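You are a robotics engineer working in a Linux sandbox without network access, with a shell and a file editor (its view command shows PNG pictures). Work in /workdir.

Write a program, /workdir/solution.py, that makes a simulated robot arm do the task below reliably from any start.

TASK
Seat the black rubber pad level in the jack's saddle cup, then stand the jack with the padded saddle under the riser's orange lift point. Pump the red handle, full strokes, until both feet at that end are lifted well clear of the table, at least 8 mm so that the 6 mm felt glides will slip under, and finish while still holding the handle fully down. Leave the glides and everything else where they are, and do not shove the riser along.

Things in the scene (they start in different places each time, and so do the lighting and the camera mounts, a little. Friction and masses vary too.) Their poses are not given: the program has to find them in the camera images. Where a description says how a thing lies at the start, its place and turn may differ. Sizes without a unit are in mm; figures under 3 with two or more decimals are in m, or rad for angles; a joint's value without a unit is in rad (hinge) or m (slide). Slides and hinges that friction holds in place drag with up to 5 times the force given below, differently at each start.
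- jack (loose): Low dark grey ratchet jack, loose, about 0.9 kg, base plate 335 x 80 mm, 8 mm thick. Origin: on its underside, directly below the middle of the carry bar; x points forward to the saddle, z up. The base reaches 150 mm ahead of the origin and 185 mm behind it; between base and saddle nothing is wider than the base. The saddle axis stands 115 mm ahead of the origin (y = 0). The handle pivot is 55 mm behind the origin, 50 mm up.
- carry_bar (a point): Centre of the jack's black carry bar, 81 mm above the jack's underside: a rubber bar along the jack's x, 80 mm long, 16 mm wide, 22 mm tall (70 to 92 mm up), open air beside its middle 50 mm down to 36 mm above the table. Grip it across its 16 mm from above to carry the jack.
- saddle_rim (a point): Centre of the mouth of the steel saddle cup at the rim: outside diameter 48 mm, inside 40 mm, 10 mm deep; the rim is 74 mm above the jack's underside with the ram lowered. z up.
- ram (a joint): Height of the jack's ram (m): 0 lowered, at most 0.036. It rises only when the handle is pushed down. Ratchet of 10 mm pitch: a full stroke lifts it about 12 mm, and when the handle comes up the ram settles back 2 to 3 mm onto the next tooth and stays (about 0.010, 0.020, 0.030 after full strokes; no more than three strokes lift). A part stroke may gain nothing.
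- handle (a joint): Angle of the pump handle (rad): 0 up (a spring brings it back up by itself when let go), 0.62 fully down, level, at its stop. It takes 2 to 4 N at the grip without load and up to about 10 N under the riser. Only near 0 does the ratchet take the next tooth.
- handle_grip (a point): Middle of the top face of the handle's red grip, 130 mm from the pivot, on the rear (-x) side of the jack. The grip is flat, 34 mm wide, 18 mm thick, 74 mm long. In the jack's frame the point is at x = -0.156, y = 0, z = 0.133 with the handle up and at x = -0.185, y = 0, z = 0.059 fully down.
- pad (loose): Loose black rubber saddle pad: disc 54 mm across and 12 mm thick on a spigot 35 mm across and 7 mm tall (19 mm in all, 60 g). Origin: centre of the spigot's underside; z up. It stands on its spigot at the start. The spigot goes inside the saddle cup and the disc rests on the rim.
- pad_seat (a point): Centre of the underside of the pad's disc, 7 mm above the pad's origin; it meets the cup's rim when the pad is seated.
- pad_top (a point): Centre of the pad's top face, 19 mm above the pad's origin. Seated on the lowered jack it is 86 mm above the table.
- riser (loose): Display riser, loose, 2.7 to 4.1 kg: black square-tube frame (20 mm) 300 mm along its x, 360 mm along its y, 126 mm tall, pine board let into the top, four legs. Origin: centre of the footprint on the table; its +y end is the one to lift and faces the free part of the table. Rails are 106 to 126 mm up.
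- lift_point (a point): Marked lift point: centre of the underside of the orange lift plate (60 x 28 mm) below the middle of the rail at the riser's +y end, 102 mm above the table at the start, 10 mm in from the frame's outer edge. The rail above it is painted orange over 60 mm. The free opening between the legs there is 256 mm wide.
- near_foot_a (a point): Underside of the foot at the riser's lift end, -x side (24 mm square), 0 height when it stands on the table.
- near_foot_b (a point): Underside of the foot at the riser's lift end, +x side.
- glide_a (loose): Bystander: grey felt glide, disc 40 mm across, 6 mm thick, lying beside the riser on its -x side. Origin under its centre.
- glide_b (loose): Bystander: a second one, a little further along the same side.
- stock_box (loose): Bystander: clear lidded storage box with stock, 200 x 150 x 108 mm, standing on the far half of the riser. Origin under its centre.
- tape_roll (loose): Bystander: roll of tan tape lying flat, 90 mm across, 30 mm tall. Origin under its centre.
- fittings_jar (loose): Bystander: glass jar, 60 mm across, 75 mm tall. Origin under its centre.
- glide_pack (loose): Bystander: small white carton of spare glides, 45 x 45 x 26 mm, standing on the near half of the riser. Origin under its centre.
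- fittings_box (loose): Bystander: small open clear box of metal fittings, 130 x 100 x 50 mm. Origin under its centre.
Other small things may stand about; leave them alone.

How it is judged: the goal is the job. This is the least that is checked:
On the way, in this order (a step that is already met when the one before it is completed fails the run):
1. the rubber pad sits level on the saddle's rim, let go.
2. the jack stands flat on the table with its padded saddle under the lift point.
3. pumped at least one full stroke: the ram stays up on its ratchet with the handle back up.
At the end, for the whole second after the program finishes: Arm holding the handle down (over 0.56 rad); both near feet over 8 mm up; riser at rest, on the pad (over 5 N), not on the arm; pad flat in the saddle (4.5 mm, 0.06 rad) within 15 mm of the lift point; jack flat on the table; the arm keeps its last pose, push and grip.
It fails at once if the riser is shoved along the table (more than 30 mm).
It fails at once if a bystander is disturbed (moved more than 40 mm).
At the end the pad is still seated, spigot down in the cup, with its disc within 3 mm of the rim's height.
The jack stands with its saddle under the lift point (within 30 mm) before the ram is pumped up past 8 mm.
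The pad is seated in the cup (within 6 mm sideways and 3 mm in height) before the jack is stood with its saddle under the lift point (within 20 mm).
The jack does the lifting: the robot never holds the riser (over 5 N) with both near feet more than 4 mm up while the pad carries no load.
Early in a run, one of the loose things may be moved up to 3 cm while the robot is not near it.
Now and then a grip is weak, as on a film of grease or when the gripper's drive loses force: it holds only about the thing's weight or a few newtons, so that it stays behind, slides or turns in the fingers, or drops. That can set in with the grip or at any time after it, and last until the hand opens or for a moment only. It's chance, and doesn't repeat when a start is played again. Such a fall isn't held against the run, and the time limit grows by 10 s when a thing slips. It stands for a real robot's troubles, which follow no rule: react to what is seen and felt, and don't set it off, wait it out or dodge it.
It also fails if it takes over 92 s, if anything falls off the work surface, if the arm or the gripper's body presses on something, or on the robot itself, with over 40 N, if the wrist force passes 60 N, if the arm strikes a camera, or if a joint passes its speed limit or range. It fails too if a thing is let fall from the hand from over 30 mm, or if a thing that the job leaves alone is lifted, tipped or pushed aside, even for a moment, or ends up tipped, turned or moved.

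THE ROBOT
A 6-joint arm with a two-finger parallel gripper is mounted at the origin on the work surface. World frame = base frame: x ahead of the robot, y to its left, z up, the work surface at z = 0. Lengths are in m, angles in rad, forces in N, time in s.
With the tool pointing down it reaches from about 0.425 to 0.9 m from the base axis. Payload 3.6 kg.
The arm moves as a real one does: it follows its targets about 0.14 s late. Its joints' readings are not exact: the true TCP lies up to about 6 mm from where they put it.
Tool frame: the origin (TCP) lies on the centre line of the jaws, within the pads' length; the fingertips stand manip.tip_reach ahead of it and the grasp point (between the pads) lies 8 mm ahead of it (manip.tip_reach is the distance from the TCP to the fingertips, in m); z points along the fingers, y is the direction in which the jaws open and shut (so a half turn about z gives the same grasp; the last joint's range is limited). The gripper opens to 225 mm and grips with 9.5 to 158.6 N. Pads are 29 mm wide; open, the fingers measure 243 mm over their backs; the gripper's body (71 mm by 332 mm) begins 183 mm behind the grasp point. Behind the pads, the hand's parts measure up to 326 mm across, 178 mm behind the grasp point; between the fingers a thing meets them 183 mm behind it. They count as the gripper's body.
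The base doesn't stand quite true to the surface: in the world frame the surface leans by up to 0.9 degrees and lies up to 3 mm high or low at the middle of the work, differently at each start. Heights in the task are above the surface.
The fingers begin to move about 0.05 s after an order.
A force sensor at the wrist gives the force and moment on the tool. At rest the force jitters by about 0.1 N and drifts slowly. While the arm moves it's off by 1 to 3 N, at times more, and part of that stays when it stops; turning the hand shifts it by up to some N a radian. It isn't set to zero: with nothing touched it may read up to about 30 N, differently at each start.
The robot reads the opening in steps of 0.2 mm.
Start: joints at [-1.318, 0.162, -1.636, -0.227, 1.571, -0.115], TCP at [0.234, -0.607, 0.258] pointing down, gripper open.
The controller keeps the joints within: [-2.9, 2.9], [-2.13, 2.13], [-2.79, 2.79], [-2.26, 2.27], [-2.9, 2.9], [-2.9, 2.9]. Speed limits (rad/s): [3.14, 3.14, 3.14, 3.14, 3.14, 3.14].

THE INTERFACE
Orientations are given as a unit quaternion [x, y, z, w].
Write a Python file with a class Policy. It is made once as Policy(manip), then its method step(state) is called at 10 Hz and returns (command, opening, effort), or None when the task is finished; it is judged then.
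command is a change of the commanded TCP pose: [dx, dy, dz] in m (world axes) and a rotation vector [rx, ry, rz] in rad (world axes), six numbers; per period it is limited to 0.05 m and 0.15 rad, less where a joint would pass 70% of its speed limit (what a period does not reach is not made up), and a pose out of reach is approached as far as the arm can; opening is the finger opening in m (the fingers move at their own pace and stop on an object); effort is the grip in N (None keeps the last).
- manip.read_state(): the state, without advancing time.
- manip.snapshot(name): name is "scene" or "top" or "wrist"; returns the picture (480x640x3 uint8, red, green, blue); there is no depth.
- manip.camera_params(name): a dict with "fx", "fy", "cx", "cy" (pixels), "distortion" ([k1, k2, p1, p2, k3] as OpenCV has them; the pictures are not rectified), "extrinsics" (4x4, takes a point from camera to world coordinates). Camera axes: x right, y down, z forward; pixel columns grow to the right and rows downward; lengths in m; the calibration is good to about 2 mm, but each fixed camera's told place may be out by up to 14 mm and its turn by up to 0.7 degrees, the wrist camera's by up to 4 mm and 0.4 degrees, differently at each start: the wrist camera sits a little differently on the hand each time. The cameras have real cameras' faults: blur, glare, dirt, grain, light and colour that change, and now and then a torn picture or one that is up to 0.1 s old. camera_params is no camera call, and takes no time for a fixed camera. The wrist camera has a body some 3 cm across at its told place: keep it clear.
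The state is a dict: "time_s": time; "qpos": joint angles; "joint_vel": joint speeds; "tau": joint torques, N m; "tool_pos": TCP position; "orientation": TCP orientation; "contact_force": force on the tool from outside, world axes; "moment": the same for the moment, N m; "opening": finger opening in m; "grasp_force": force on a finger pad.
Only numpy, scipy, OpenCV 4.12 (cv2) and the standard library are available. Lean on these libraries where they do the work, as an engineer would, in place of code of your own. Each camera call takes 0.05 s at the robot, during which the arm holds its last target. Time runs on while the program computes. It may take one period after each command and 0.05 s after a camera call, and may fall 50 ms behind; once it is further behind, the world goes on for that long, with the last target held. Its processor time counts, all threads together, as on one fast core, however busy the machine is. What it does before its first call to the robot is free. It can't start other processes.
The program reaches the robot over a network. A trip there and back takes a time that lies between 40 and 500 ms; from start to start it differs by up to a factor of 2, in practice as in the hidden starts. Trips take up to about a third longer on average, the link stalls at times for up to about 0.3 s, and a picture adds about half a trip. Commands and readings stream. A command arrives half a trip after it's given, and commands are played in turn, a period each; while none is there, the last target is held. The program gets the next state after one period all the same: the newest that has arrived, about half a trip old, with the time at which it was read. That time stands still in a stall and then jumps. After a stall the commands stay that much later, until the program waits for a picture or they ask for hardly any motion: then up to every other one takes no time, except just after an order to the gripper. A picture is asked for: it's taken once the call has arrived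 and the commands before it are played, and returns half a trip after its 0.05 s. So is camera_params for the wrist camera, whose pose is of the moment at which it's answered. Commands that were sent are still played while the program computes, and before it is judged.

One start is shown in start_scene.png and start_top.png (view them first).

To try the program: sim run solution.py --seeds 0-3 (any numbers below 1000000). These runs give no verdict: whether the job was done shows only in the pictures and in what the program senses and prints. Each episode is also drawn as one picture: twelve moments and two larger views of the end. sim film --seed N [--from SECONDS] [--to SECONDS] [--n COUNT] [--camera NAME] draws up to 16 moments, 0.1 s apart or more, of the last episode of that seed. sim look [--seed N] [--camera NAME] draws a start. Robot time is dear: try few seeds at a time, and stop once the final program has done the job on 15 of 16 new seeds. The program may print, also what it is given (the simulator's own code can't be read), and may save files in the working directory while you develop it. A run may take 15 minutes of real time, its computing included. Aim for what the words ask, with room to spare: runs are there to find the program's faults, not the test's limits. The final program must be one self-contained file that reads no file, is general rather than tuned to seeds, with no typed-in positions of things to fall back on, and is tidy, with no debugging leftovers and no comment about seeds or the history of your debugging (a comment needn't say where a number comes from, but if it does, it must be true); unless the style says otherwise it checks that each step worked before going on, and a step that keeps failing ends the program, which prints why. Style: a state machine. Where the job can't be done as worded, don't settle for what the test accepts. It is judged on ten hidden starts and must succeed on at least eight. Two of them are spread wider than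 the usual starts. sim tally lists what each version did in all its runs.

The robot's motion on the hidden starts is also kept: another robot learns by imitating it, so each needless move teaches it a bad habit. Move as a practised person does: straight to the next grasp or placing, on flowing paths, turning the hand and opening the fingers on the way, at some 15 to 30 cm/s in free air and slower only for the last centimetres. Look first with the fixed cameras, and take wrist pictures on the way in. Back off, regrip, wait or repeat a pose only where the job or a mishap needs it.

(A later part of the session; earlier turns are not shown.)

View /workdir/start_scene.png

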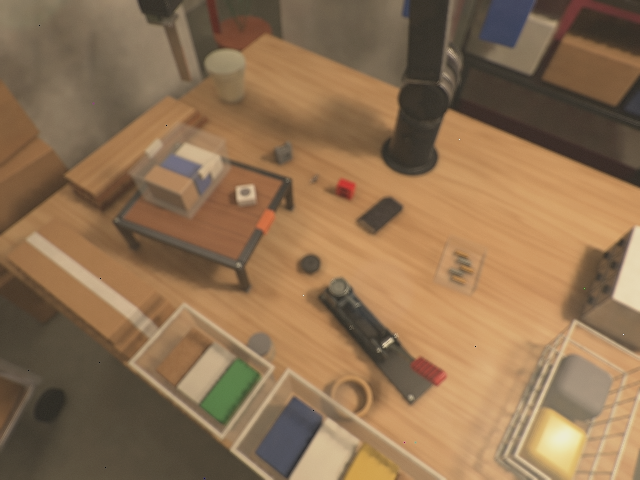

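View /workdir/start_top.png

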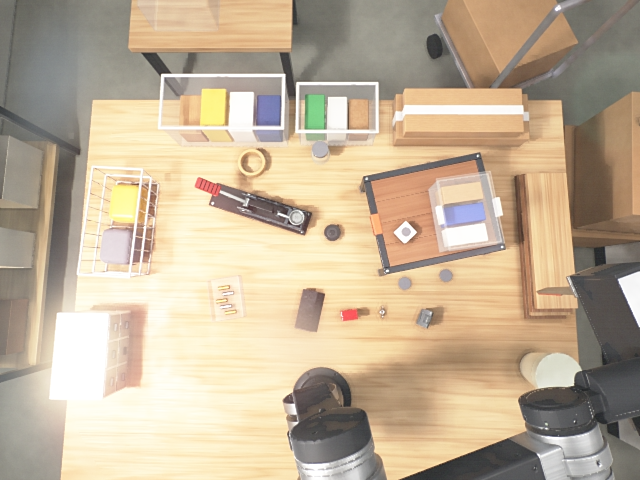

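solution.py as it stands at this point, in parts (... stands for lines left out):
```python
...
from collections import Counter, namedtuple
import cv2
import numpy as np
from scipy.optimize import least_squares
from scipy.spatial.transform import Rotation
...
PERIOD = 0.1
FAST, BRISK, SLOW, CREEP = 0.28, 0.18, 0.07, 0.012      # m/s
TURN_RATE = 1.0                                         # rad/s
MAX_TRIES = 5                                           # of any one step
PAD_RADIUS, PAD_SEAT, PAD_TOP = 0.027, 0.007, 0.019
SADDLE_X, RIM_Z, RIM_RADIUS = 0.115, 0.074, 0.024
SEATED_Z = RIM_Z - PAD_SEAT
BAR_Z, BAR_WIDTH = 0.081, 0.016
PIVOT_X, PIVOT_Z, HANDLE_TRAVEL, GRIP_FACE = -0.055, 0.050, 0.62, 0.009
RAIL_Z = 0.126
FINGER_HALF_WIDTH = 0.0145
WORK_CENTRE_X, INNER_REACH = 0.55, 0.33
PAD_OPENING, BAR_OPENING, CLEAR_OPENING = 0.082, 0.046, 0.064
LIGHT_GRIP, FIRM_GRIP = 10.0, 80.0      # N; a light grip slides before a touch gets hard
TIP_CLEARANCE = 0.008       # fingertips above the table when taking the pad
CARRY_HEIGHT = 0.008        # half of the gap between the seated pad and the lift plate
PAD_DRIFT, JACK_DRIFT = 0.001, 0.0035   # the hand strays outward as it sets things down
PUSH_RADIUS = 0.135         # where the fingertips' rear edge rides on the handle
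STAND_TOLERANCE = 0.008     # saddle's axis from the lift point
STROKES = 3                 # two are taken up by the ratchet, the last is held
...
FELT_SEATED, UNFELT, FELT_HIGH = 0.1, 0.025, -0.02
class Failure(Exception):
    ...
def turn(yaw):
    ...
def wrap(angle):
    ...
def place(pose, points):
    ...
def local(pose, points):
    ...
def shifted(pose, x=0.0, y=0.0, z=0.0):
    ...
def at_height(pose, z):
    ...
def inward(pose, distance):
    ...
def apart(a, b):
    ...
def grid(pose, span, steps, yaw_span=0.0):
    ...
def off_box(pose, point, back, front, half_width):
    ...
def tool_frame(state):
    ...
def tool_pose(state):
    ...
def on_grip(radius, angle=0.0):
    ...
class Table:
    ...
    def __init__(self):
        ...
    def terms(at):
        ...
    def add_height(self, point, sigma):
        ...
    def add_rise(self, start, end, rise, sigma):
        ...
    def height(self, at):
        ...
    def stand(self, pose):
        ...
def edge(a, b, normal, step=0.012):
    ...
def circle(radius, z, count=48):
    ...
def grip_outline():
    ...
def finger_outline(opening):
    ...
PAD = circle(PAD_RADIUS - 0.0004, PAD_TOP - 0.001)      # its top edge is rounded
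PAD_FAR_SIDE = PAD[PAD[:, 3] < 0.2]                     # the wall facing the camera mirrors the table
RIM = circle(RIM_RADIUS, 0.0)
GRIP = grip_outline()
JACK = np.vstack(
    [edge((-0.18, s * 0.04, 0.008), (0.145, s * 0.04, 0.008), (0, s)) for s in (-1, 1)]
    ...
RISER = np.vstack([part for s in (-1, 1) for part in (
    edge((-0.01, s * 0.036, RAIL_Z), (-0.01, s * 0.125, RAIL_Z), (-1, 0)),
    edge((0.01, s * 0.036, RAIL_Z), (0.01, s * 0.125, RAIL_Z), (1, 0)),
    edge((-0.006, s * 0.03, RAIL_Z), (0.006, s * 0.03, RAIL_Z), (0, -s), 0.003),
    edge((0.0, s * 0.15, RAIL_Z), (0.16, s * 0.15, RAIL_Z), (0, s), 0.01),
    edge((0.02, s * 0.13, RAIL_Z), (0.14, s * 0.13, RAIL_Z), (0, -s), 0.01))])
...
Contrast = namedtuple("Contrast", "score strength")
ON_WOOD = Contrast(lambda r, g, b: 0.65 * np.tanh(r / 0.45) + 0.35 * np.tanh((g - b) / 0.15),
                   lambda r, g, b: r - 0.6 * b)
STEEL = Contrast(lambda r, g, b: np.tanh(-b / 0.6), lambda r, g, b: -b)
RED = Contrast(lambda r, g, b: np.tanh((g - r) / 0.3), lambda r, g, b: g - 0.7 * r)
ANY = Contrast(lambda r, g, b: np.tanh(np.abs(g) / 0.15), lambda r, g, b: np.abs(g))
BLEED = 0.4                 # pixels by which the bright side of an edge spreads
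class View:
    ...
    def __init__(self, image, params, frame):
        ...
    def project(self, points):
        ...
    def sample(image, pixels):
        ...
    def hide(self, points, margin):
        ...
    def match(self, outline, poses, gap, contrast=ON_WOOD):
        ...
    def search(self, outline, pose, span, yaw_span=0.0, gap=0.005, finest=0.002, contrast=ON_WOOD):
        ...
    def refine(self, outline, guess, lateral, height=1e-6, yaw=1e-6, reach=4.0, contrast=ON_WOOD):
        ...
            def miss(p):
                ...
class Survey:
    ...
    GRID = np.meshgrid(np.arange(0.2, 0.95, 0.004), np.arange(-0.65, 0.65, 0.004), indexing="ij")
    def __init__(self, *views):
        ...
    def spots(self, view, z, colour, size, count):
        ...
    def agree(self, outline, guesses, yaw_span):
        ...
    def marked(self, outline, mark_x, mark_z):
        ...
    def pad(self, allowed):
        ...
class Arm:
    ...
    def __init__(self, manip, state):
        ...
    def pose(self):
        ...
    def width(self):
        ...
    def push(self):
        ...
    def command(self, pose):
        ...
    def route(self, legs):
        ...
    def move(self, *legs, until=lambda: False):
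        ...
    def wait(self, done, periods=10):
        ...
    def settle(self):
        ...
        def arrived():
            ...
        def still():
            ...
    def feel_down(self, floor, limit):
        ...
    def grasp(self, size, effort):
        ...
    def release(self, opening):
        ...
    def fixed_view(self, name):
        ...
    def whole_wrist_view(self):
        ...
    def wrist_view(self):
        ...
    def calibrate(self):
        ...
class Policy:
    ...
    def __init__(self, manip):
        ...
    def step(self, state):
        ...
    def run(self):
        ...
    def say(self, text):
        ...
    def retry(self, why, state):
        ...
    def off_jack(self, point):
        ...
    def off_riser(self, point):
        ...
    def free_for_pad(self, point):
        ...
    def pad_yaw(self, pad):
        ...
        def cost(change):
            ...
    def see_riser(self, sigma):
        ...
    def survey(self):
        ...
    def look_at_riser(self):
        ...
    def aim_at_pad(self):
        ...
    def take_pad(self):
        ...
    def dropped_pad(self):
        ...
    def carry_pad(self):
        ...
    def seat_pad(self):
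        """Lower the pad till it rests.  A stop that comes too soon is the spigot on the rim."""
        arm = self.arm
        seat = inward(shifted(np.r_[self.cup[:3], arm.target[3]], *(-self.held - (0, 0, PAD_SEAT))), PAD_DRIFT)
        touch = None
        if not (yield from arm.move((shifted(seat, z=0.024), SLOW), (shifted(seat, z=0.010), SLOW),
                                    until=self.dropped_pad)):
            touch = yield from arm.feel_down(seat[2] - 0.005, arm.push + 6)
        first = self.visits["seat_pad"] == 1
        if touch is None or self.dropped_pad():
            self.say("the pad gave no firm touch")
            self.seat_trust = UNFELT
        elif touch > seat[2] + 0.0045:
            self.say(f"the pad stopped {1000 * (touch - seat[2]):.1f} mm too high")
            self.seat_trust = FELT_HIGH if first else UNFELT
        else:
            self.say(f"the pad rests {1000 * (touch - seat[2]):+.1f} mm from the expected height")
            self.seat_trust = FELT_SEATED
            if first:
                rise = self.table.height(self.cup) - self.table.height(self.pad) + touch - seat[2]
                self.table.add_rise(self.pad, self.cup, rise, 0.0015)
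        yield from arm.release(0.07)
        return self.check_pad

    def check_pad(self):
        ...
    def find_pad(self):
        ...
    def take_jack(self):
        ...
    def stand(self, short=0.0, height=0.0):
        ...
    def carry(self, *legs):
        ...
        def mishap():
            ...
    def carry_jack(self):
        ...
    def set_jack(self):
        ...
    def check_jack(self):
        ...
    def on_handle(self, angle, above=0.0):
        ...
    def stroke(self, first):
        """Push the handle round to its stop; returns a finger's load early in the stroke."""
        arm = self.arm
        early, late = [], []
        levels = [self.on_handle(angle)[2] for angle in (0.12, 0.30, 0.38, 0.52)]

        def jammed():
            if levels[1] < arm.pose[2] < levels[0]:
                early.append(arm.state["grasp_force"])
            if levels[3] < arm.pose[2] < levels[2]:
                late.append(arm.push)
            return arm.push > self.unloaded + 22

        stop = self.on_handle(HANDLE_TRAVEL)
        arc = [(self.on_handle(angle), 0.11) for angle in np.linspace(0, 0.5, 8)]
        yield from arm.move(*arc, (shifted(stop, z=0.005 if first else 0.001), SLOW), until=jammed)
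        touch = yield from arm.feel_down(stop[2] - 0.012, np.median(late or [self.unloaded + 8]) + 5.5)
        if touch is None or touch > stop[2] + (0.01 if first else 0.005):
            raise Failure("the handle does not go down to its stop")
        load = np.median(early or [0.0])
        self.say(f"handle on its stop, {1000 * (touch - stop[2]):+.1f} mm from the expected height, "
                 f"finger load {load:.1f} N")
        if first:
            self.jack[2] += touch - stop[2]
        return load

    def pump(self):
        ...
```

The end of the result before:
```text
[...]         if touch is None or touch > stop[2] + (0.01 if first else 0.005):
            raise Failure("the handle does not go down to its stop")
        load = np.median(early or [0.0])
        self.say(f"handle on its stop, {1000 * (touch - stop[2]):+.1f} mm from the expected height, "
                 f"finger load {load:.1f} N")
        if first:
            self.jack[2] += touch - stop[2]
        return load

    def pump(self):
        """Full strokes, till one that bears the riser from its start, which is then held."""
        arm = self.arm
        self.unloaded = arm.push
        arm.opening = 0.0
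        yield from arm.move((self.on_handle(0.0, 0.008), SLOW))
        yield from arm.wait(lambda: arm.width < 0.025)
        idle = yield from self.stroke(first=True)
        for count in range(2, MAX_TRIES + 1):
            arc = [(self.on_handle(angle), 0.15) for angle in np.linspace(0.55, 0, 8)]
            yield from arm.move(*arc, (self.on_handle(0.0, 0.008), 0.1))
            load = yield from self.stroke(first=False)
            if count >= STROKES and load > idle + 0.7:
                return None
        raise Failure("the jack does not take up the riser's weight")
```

```bash
cd /workdir; sim run solution.py --seeds 1000-1015 > final.txt 2>&1; grep -vE "  (survey|look_at_riser|aim_at_pad|take_jack|seat_pad|check_pad|set_jack|check_jack|pump|carry_jack|carry_pad|take_pad)$|printed|drawn" final.txt | sed 's/peaks (forces.*limit)://; s/ from the expected height//'; sim tally | tail -3
```

```text
seed 1000: ran (32.61 s, 0.25 s of it while the program computed)
   {'wrist_N': 25.57, 'joint_speed': 0.22}
     12.1 s  the pad gave no firm touch
     22.1 s  the saddle is 4.2 mm from the lift point
     25.2 s  handle on its stop, -4.7 mm, finger load 1.0 N
     28.2 s  handle on its stop, -0.1 mm, finger load 1.2 N
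     31.2 s  handle on its stop, -0.0 mm, finger load 3.1 N
     31.2 s  done: the riser is up and the handle is held down
seed 1001: ran (31.56 s, 0.17 s of it while the program computed)
   {'wrist_N': 26.26, 'joint_speed': 0.3}
     11.8 s  the pad rests -1.9 mm
     21.6 s  the saddle is 3.2 mm from the lift point
     24.0 s  handle on its stop, +4.2 mm, finger load 1.3 N
     27.1 s  handle on its stop, -0.2 mm, finger load 1.2 N
     30.2 s  handle on its stop, -0.2 mm, finger load 3.3 N
     30.2 s  done: the riser is up and the handle is held down
seed 1002: ran (31.36 s, 0.25 s of it while the program computed)
   {'wrist_N': 22.84, 'joint_speed': 0.26}
     11.3 s  the pad rests -3.3 mm
     21.2 s  the saddle is 1.3 mm from the lift point
     24.0 s  handle on its stop, -1.0 mm, finger load 1.2 N
     27.0 s  handle on its stop, +0.3 mm, finger load 1.4 N
     30.0 s  handle on its stop, +0.3 mm, finger load 3.5 N
     30.0 s  done: the riser is up and the handle is held down
seed 1003: ran (30.6 s, 0.18 s of it while the program computed)
   {'wrist_N': 25.55, 'joint_speed': 0.27}
     11.1 s  the pad rests -0.3 mm
     20.8 s  the saddle is 2.6 mm from the lift point
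     23.3 s  handle on its stop, +2.5 mm, finger load 1.1 N
     26.2 s  handle on its stop, -0.2 mm, finger load 1.2 N
     29.2 s  handle on its stop, -0.2 mm, finger load 3.7 N
     29.2 s  done: the riser is up and the handle is held down
seed 1004: ran (31.33 s, 0.17 s of it while the program computed)
   {'wrist_N': 28.06, 'joint_speed': 0.22}
     11.2 s  the pad rests +0.6 mm
     21.2 s  the saddle is 1.7 mm from the lift point
     23.8 s  handle on its stop, +1.4 mm, finger load 1.2 N
     26.9 s  handle on its stop, -0.3 mm, finger load 1.3 N
     30.0 s  handle on its stop, -0.3 mm, finger load 3.7 N
     30.0 s  done: the riser is up and the handle is held down
seed 1005: ran (33.36 s, 0.29 s of it while the program computed)
   {'wrist_N': 26.92, 'joint_speed': 0.31}
      9.2 s  too little of the cup shows
     12.5 s  the pad rests -0.2 mm
     23.2 s  the saddle is 0.7 mm from the lift point
     25.8 s  handle on its stop, +1.7 mm, finger load 1.4 N
     28.9 s  handle on its stop, -0.0 mm, finger load 1.4 N
     32.0 s  handle on its stop, -0.1 mm, finger load 3.5 N
     32.0 s  done: the riser is up and the handle is held down
seed 1006: ran (30.77 s, 0.23 s of it while the program computed)
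   {'wrist_N': 27.29, 'joint_speed': 0.39}
     11.2 s  the pad rests +0.2 mm
     20.8 s  the saddle is 1.7 mm from the lift point
     23.2 s  handle on its stop, +3.6 mm, finger load 1.4 N
     26.3 s  handle on its stop, -0.2 mm, finger load 1.5 N
     29.4 s  handle on its stop, -0.2 mm, finger load 3.9 N
     29.4 s  done: the riser is up and the handle is held down
seed 1007: ran (31.14 s, 0.24 s of it while the program computed)
   {'wrist_N': 32.68, 'joint_speed': 0.26}
     11.1 s  the pad rests -1.5 mm
     20.9 s  the saddle is 0.5 mm from the lift point
     23.7 s  handle on its stop, -1.1 mm, finger load 1.1 N
     26.8 s  handle on its stop, +0.3 mm, finger load 1.1 N
     29.8 s  handle on its stop, +0.4 mm, finger load 3.2 N
     29.8 s  done: the riser is up and the handle is held down
seed 1008: ran (31.72 s, 0.26 s of it while the program computed)
   {'wrist_N': 24.47, 'joint_speed': 0.25}
      8.7 s  too little of the cup shows
     11.8 s  the pad rests +1.5 mm
     21.9 s  the saddle is 2.7 mm from the lift point
     24.4 s  handle on its stop, +2.5 mm, finger load 1.4 N
     27.4 s  handle on its stop, +0.1 mm, finger load 1.5 N
     30.4 s  handle on its stop, +0.1 mm, finger load 3.6 N
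     30.4 s  done: the riser is up and the handle is held down
seed 1009: ran (31.71 s, 0.26 s of it while the program computed)
   {'wrist_N': 28.2, 'joint_speed': 0.25}
     11.2 s  the pad rests +1.3 mm
     21.7 s  the saddle is 0.7 mm from the lift point
     24.1 s  handle on its stop, +3.9 mm, finger load 1.4 N
     27.2 s  handle on its stop, -0.2 mm, finger load 1.4 N
     30.3 s  handle on its stop, -0.2 mm, finger load 3.5 N
     30.3 s  done: the riser is up and the handle is held down
seed 1010: ran (31.9 s, 0.29 s of it while the program computed)
   {'wrist_N': 29.14, 'joint_speed': 0.23}
     11.5 s  the pad rests +0.1 mm
     21.9 s  the saddle is 3.6 mm from the lift point
     24.3 s  handle on its stop, +4.0 mm, finger load 1.2 N
     27.4 s  handle on its stop, -0.2 mm, finger load 1.2 N
     30.5 s  handle on its stop, -0.2 mm, finger load 3.4 N
     30.5 s  done: the riser is up and the handle is held down
seed 1011: ran (32.07 s, 0.28 s of it while the program computed)
   {'wrist_N': 27.0, 'joint_speed': 0.41}
     11.3 s  the pad rests +0.4 mm
     21.9 s  the saddle is 0.4 mm from the lift point
     24.5 s  handle on its stop, +1.4 mm, finger load 1.3 N
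     27.6 s  handle on its stop, -0.1 mm, finger load 1.4 N
     30.7 s  handle on its stop, -0.2 mm, finger load 3.7 N
     30.7 s  done: the riser is up and the handle is held down
seed 1012: ran (31.04 s, 0.25 s of it while the program computed)
   {'wrist_N': 27.79, 'joint_speed': 0.3}
     11.3 s  the pad rests -1.8 mm
     20.9 s  the saddle is 3.4 mm from the lift point
     23.7 s  handle on its stop, -1.2 mm, finger load 1.0 N
     26.6 s  handle on its stop, -0.0 mm, finger load 1.2 N
     29.7 s  handle on its stop, -0.4 mm, finger load 3.3 N
     29.7 s  done: the riser is up and the handle is held down
seed 1013: ran (32.07 s, 0.1 s of it while the program computed)
   {'wrist_N': 22.63, 'joint_speed': 0.25}
     11.5 s  the pad rests -0.3 mm
     22.1 s  the saddle is 0.5 mm from the lift point
     24.7 s  handle on its stop, +1.3 mm, finger load 1.1 N
     27.7 s  handle on its stop, +0.1 mm, finger load 1.2 N
     30.7 s  handle on its stop, +0.0 mm, finger load 3.3 N
     30.7 s  done: the riser is up and the handle is held down
seed 1014: ran (30.88 s, 0.28 s of it while the program computed)
   {'wrist_N': 25.45, 'joint_speed': 0.33}
     11.6 s  the pad gave no firm touch
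     20.7 s  the saddle is 2.7 mm from the lift point
     23.5 s  handle on its stop, -1.2 mm, finger load 1.2 N
     26.5 s  handle on its stop, -0.2 mm, finger load 1.4 N
     29.5 s  handle on its stop, -0.1 mm, finger load 3.6 N
     29.5 s  done: the riser is up and the handle is held down
seed 1015: ran (36.99 s, 0.13 s of it while the program computed)
   {'wrist_N': 28.38, 'joint_speed': 0.29}
     11.0 s  the pad stopped 4.6 mm too high
     13.6 s  the pad is not down in the cup
     15.7 s  the pad slipped out
     15.7 s  find_pad
     16.7 s  the pad is not on the table
     26.9 s  the saddle is 0.8 mm from the lift point
     29.4 s  handle on its stop, +2.7 mm, finger load 1.1 N
     32.5 s  handle on its stop, -0.2 mm, finger load 1.2 N
     35.6 s  handle on its stop, -0.2 mm, finger load 3.5 N
     35.6 s  done: the riser is up and the handle is held down
16 run
version 8, dev.py: 4 runs, on seeds 33-36; peak wrist force 29 N, highest fall 22 mm, largest shift of a thing to be left alone 15 mm
version 9, dev.py: 8 runs, on seeds 40-47; peak wrist force 31 N, highest fall 0 mm, largest shift of a thing to be left alone 15 mm
version 10, solution.py as it stands: 16 runs, on seeds 1000-1015; peak wrist force 33 N, highest fall 1 mm, largest shift of a thing to be left alone 15 mm
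```

```bash
cd /workdir; sim tally; sim film --seed 1015 --from 10.5 --to 19.5 --n 12 --camera wrist; python3 - <<'E'
import cv2,glob,numpy as np
F=[glob.glob(f'pics/film_*_{s}.png') for s in range(1000,1016)]
F=[sorted(f,key=lambda p:int(p.split('_')[1]))[0] for f in F]
ims=[cv2.resize(cv2.imread(f)[675+70:675+310,600+150:600+530],None,fx=1.26,fy=1.26,interpolation=cv2.INTER_CUBIC) for f in F]
cv2.imwrite('z.png',np.vstack([np.hstack(ims[i:i+4]) for i in range(0,16,4)]))
E
ls -t pics | head -2
```

View /workdir/z.png

```text
version 1, probe.py: 14 runs, on seeds 0-13; peak wrist force 0 N, highest fall 0 mm, largest shift of a thing to be left alone 0 mm
version 2, ex.py: 2 runs, on seeds 3-4; peak wrist force 4 N, highest fall 0 mm, largest shift of a thing to be left alone 0 mm
version 3, dev.py: 1 runs, on seeds 3; peak wrist force 60 N, highest fall 0 mm, largest shift of a thing to be left alone 0 mm
version 4, dev.py: 1 runs, on seeds 3; peak wrist force 24 N, highest fall 0 mm, largest shift of a thing to be left alone 4 mm
version 5, dev.py: 5 runs, on seeds 20-24; peak wrist force 50 N, highest fall 1 mm, largest shift of a thing to be left alone 14 mm
version 6, dev.py: 4 runs, on seeds 25-28; peak wrist force 27 N, highest fall 0 mm, largest shift of a thing to be left alone 14 mm
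version 7, dev.py: 4 runs, on seeds 29-32; peak wrist force 36 N, highest fall 22 mm, largest shift of a thing to be left alone 15 mm
version 8, dev.py: 4 runs, on seeds 33-36; peak wrist force 29 N, highest fall 22 mm, largest shift of a thing to be left alone 15 mm
version 9, dev.py: 8 runs, on seeds 40-47; peak wrist force 31 N, highest fall 0 mm, largest shift of a thing to be left alone 15 mm
version 10, solution.py as it stands: 16 runs, on seeds 1000-1015; peak wrist force 33 N, highest fall 1 mm, largest shift of a thing to be left alone 15 mm
picture: /workdir/pics/part_0_1015.png
part_0_1015.png
film_59_1015.png
```

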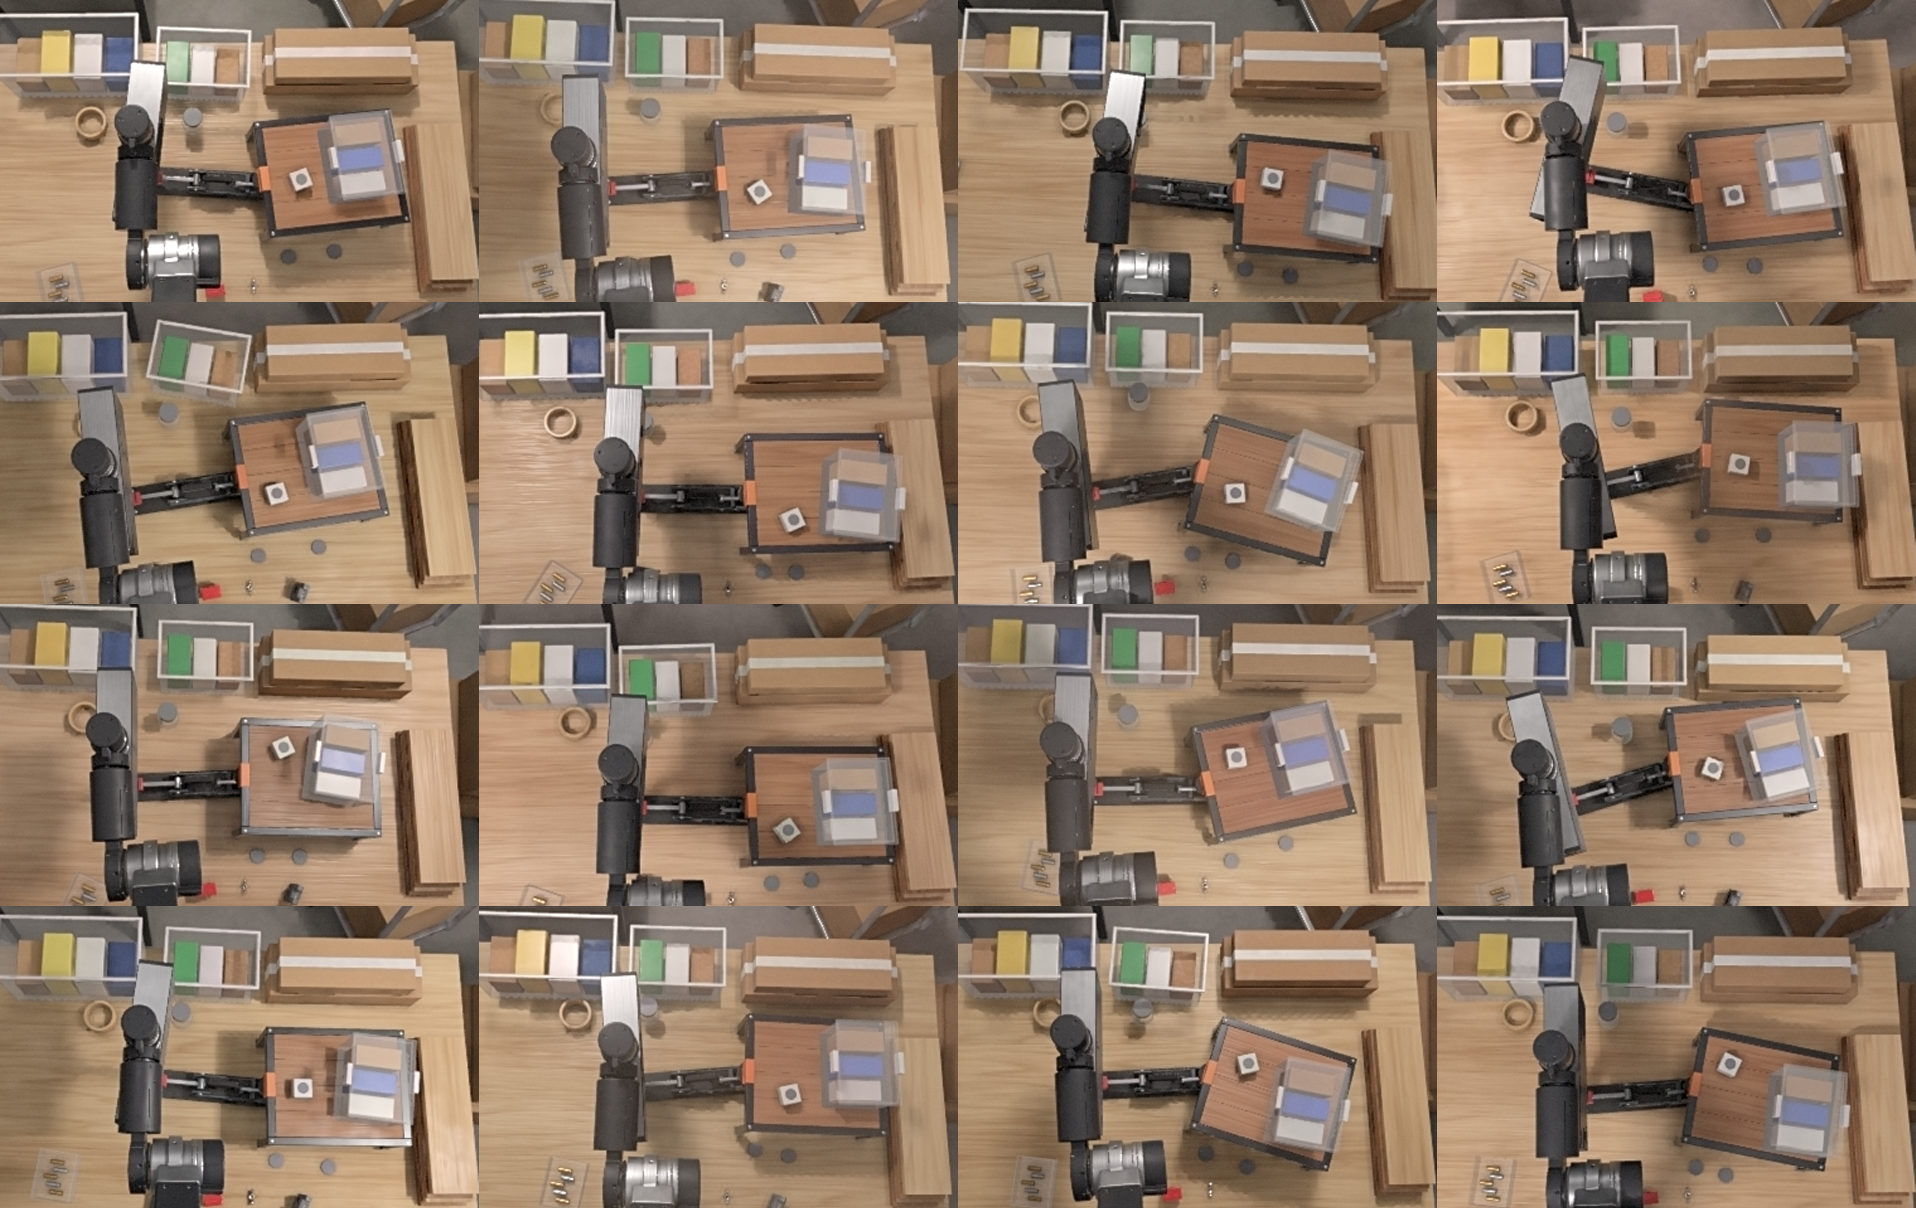

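View /workdir/pics/part_0_1015.png

```bash
cd /workdir; for s in 1000 1014; do sim film --seed $s --from 13.2 --to 13.6 --n 2 --camera wrist; done; python3 - <<'E'
import cv2,glob,numpy as np
cv2.imwrite('z.png',np.vstack([cv2.imread(glob.glob(f'pics/part_*_{s}.png')[0]) for s in (1000,1014)]))
E
```

View /workdir/z.png

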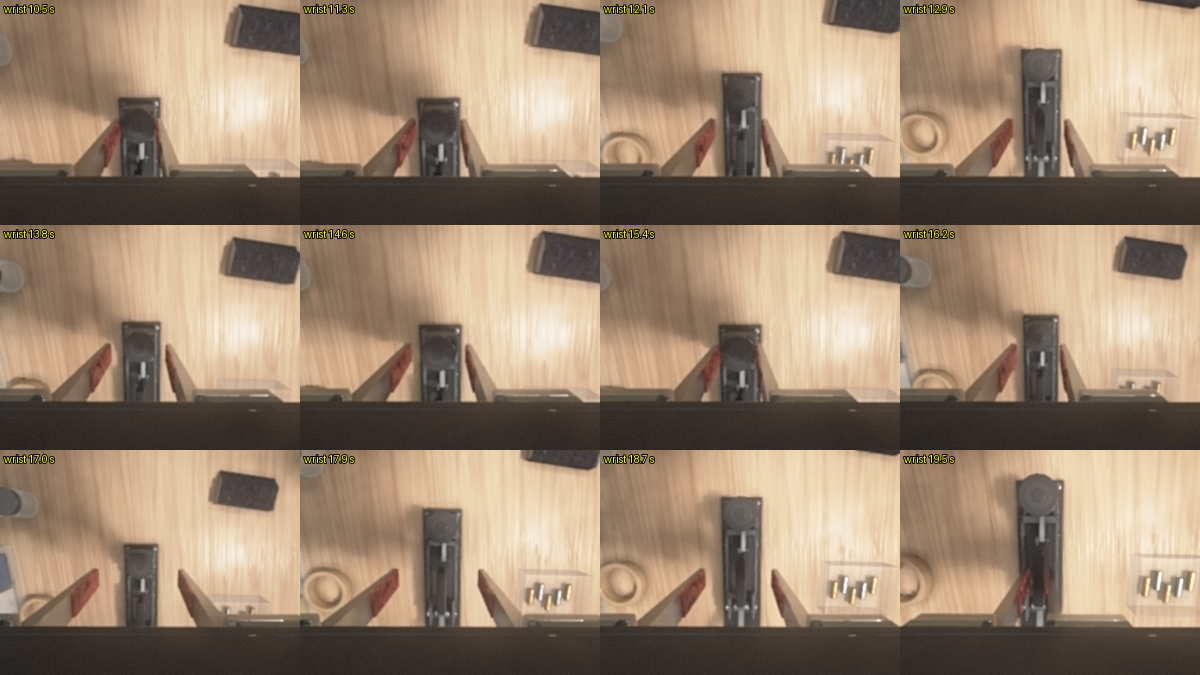

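```text
picture: /workdir/pics/part_1_1000.png
picture: /workdir/pics/part_2_1014.png
```

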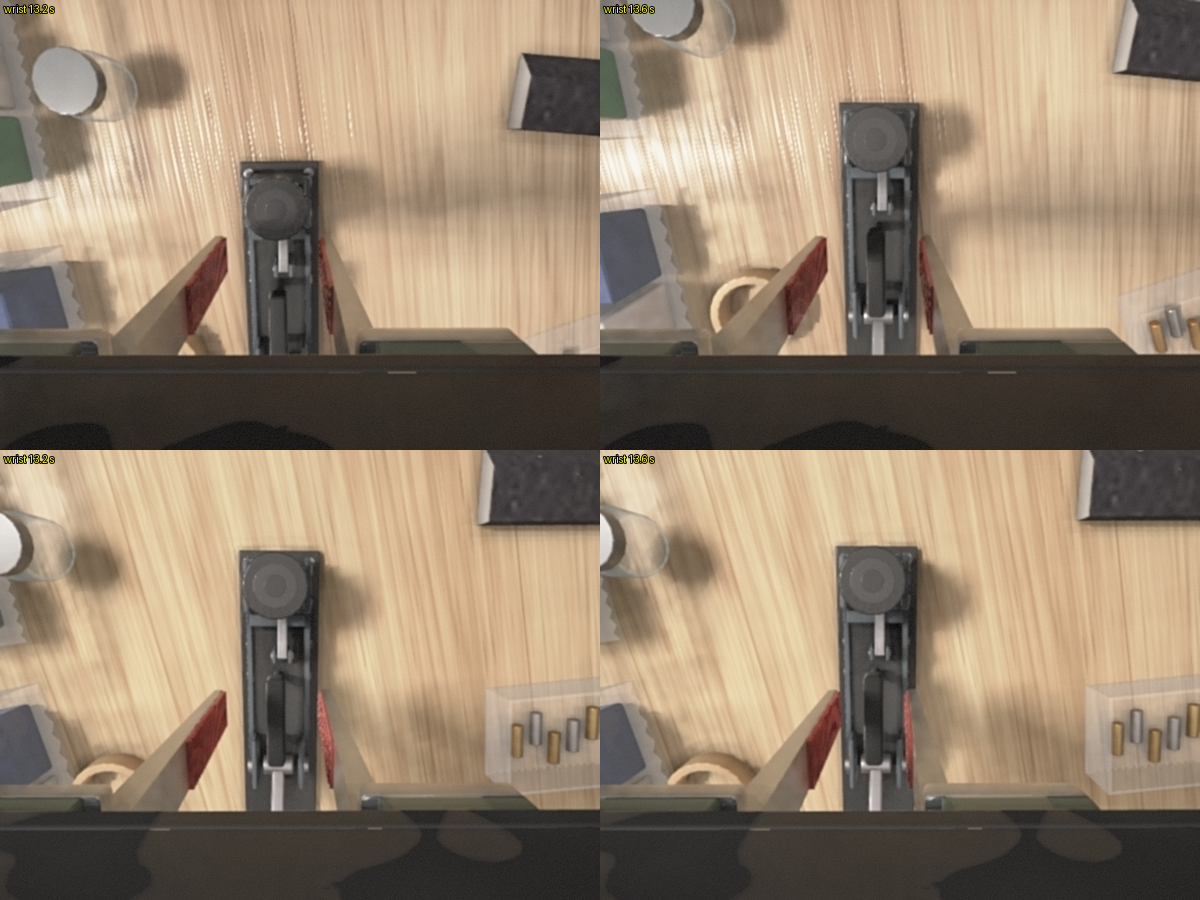

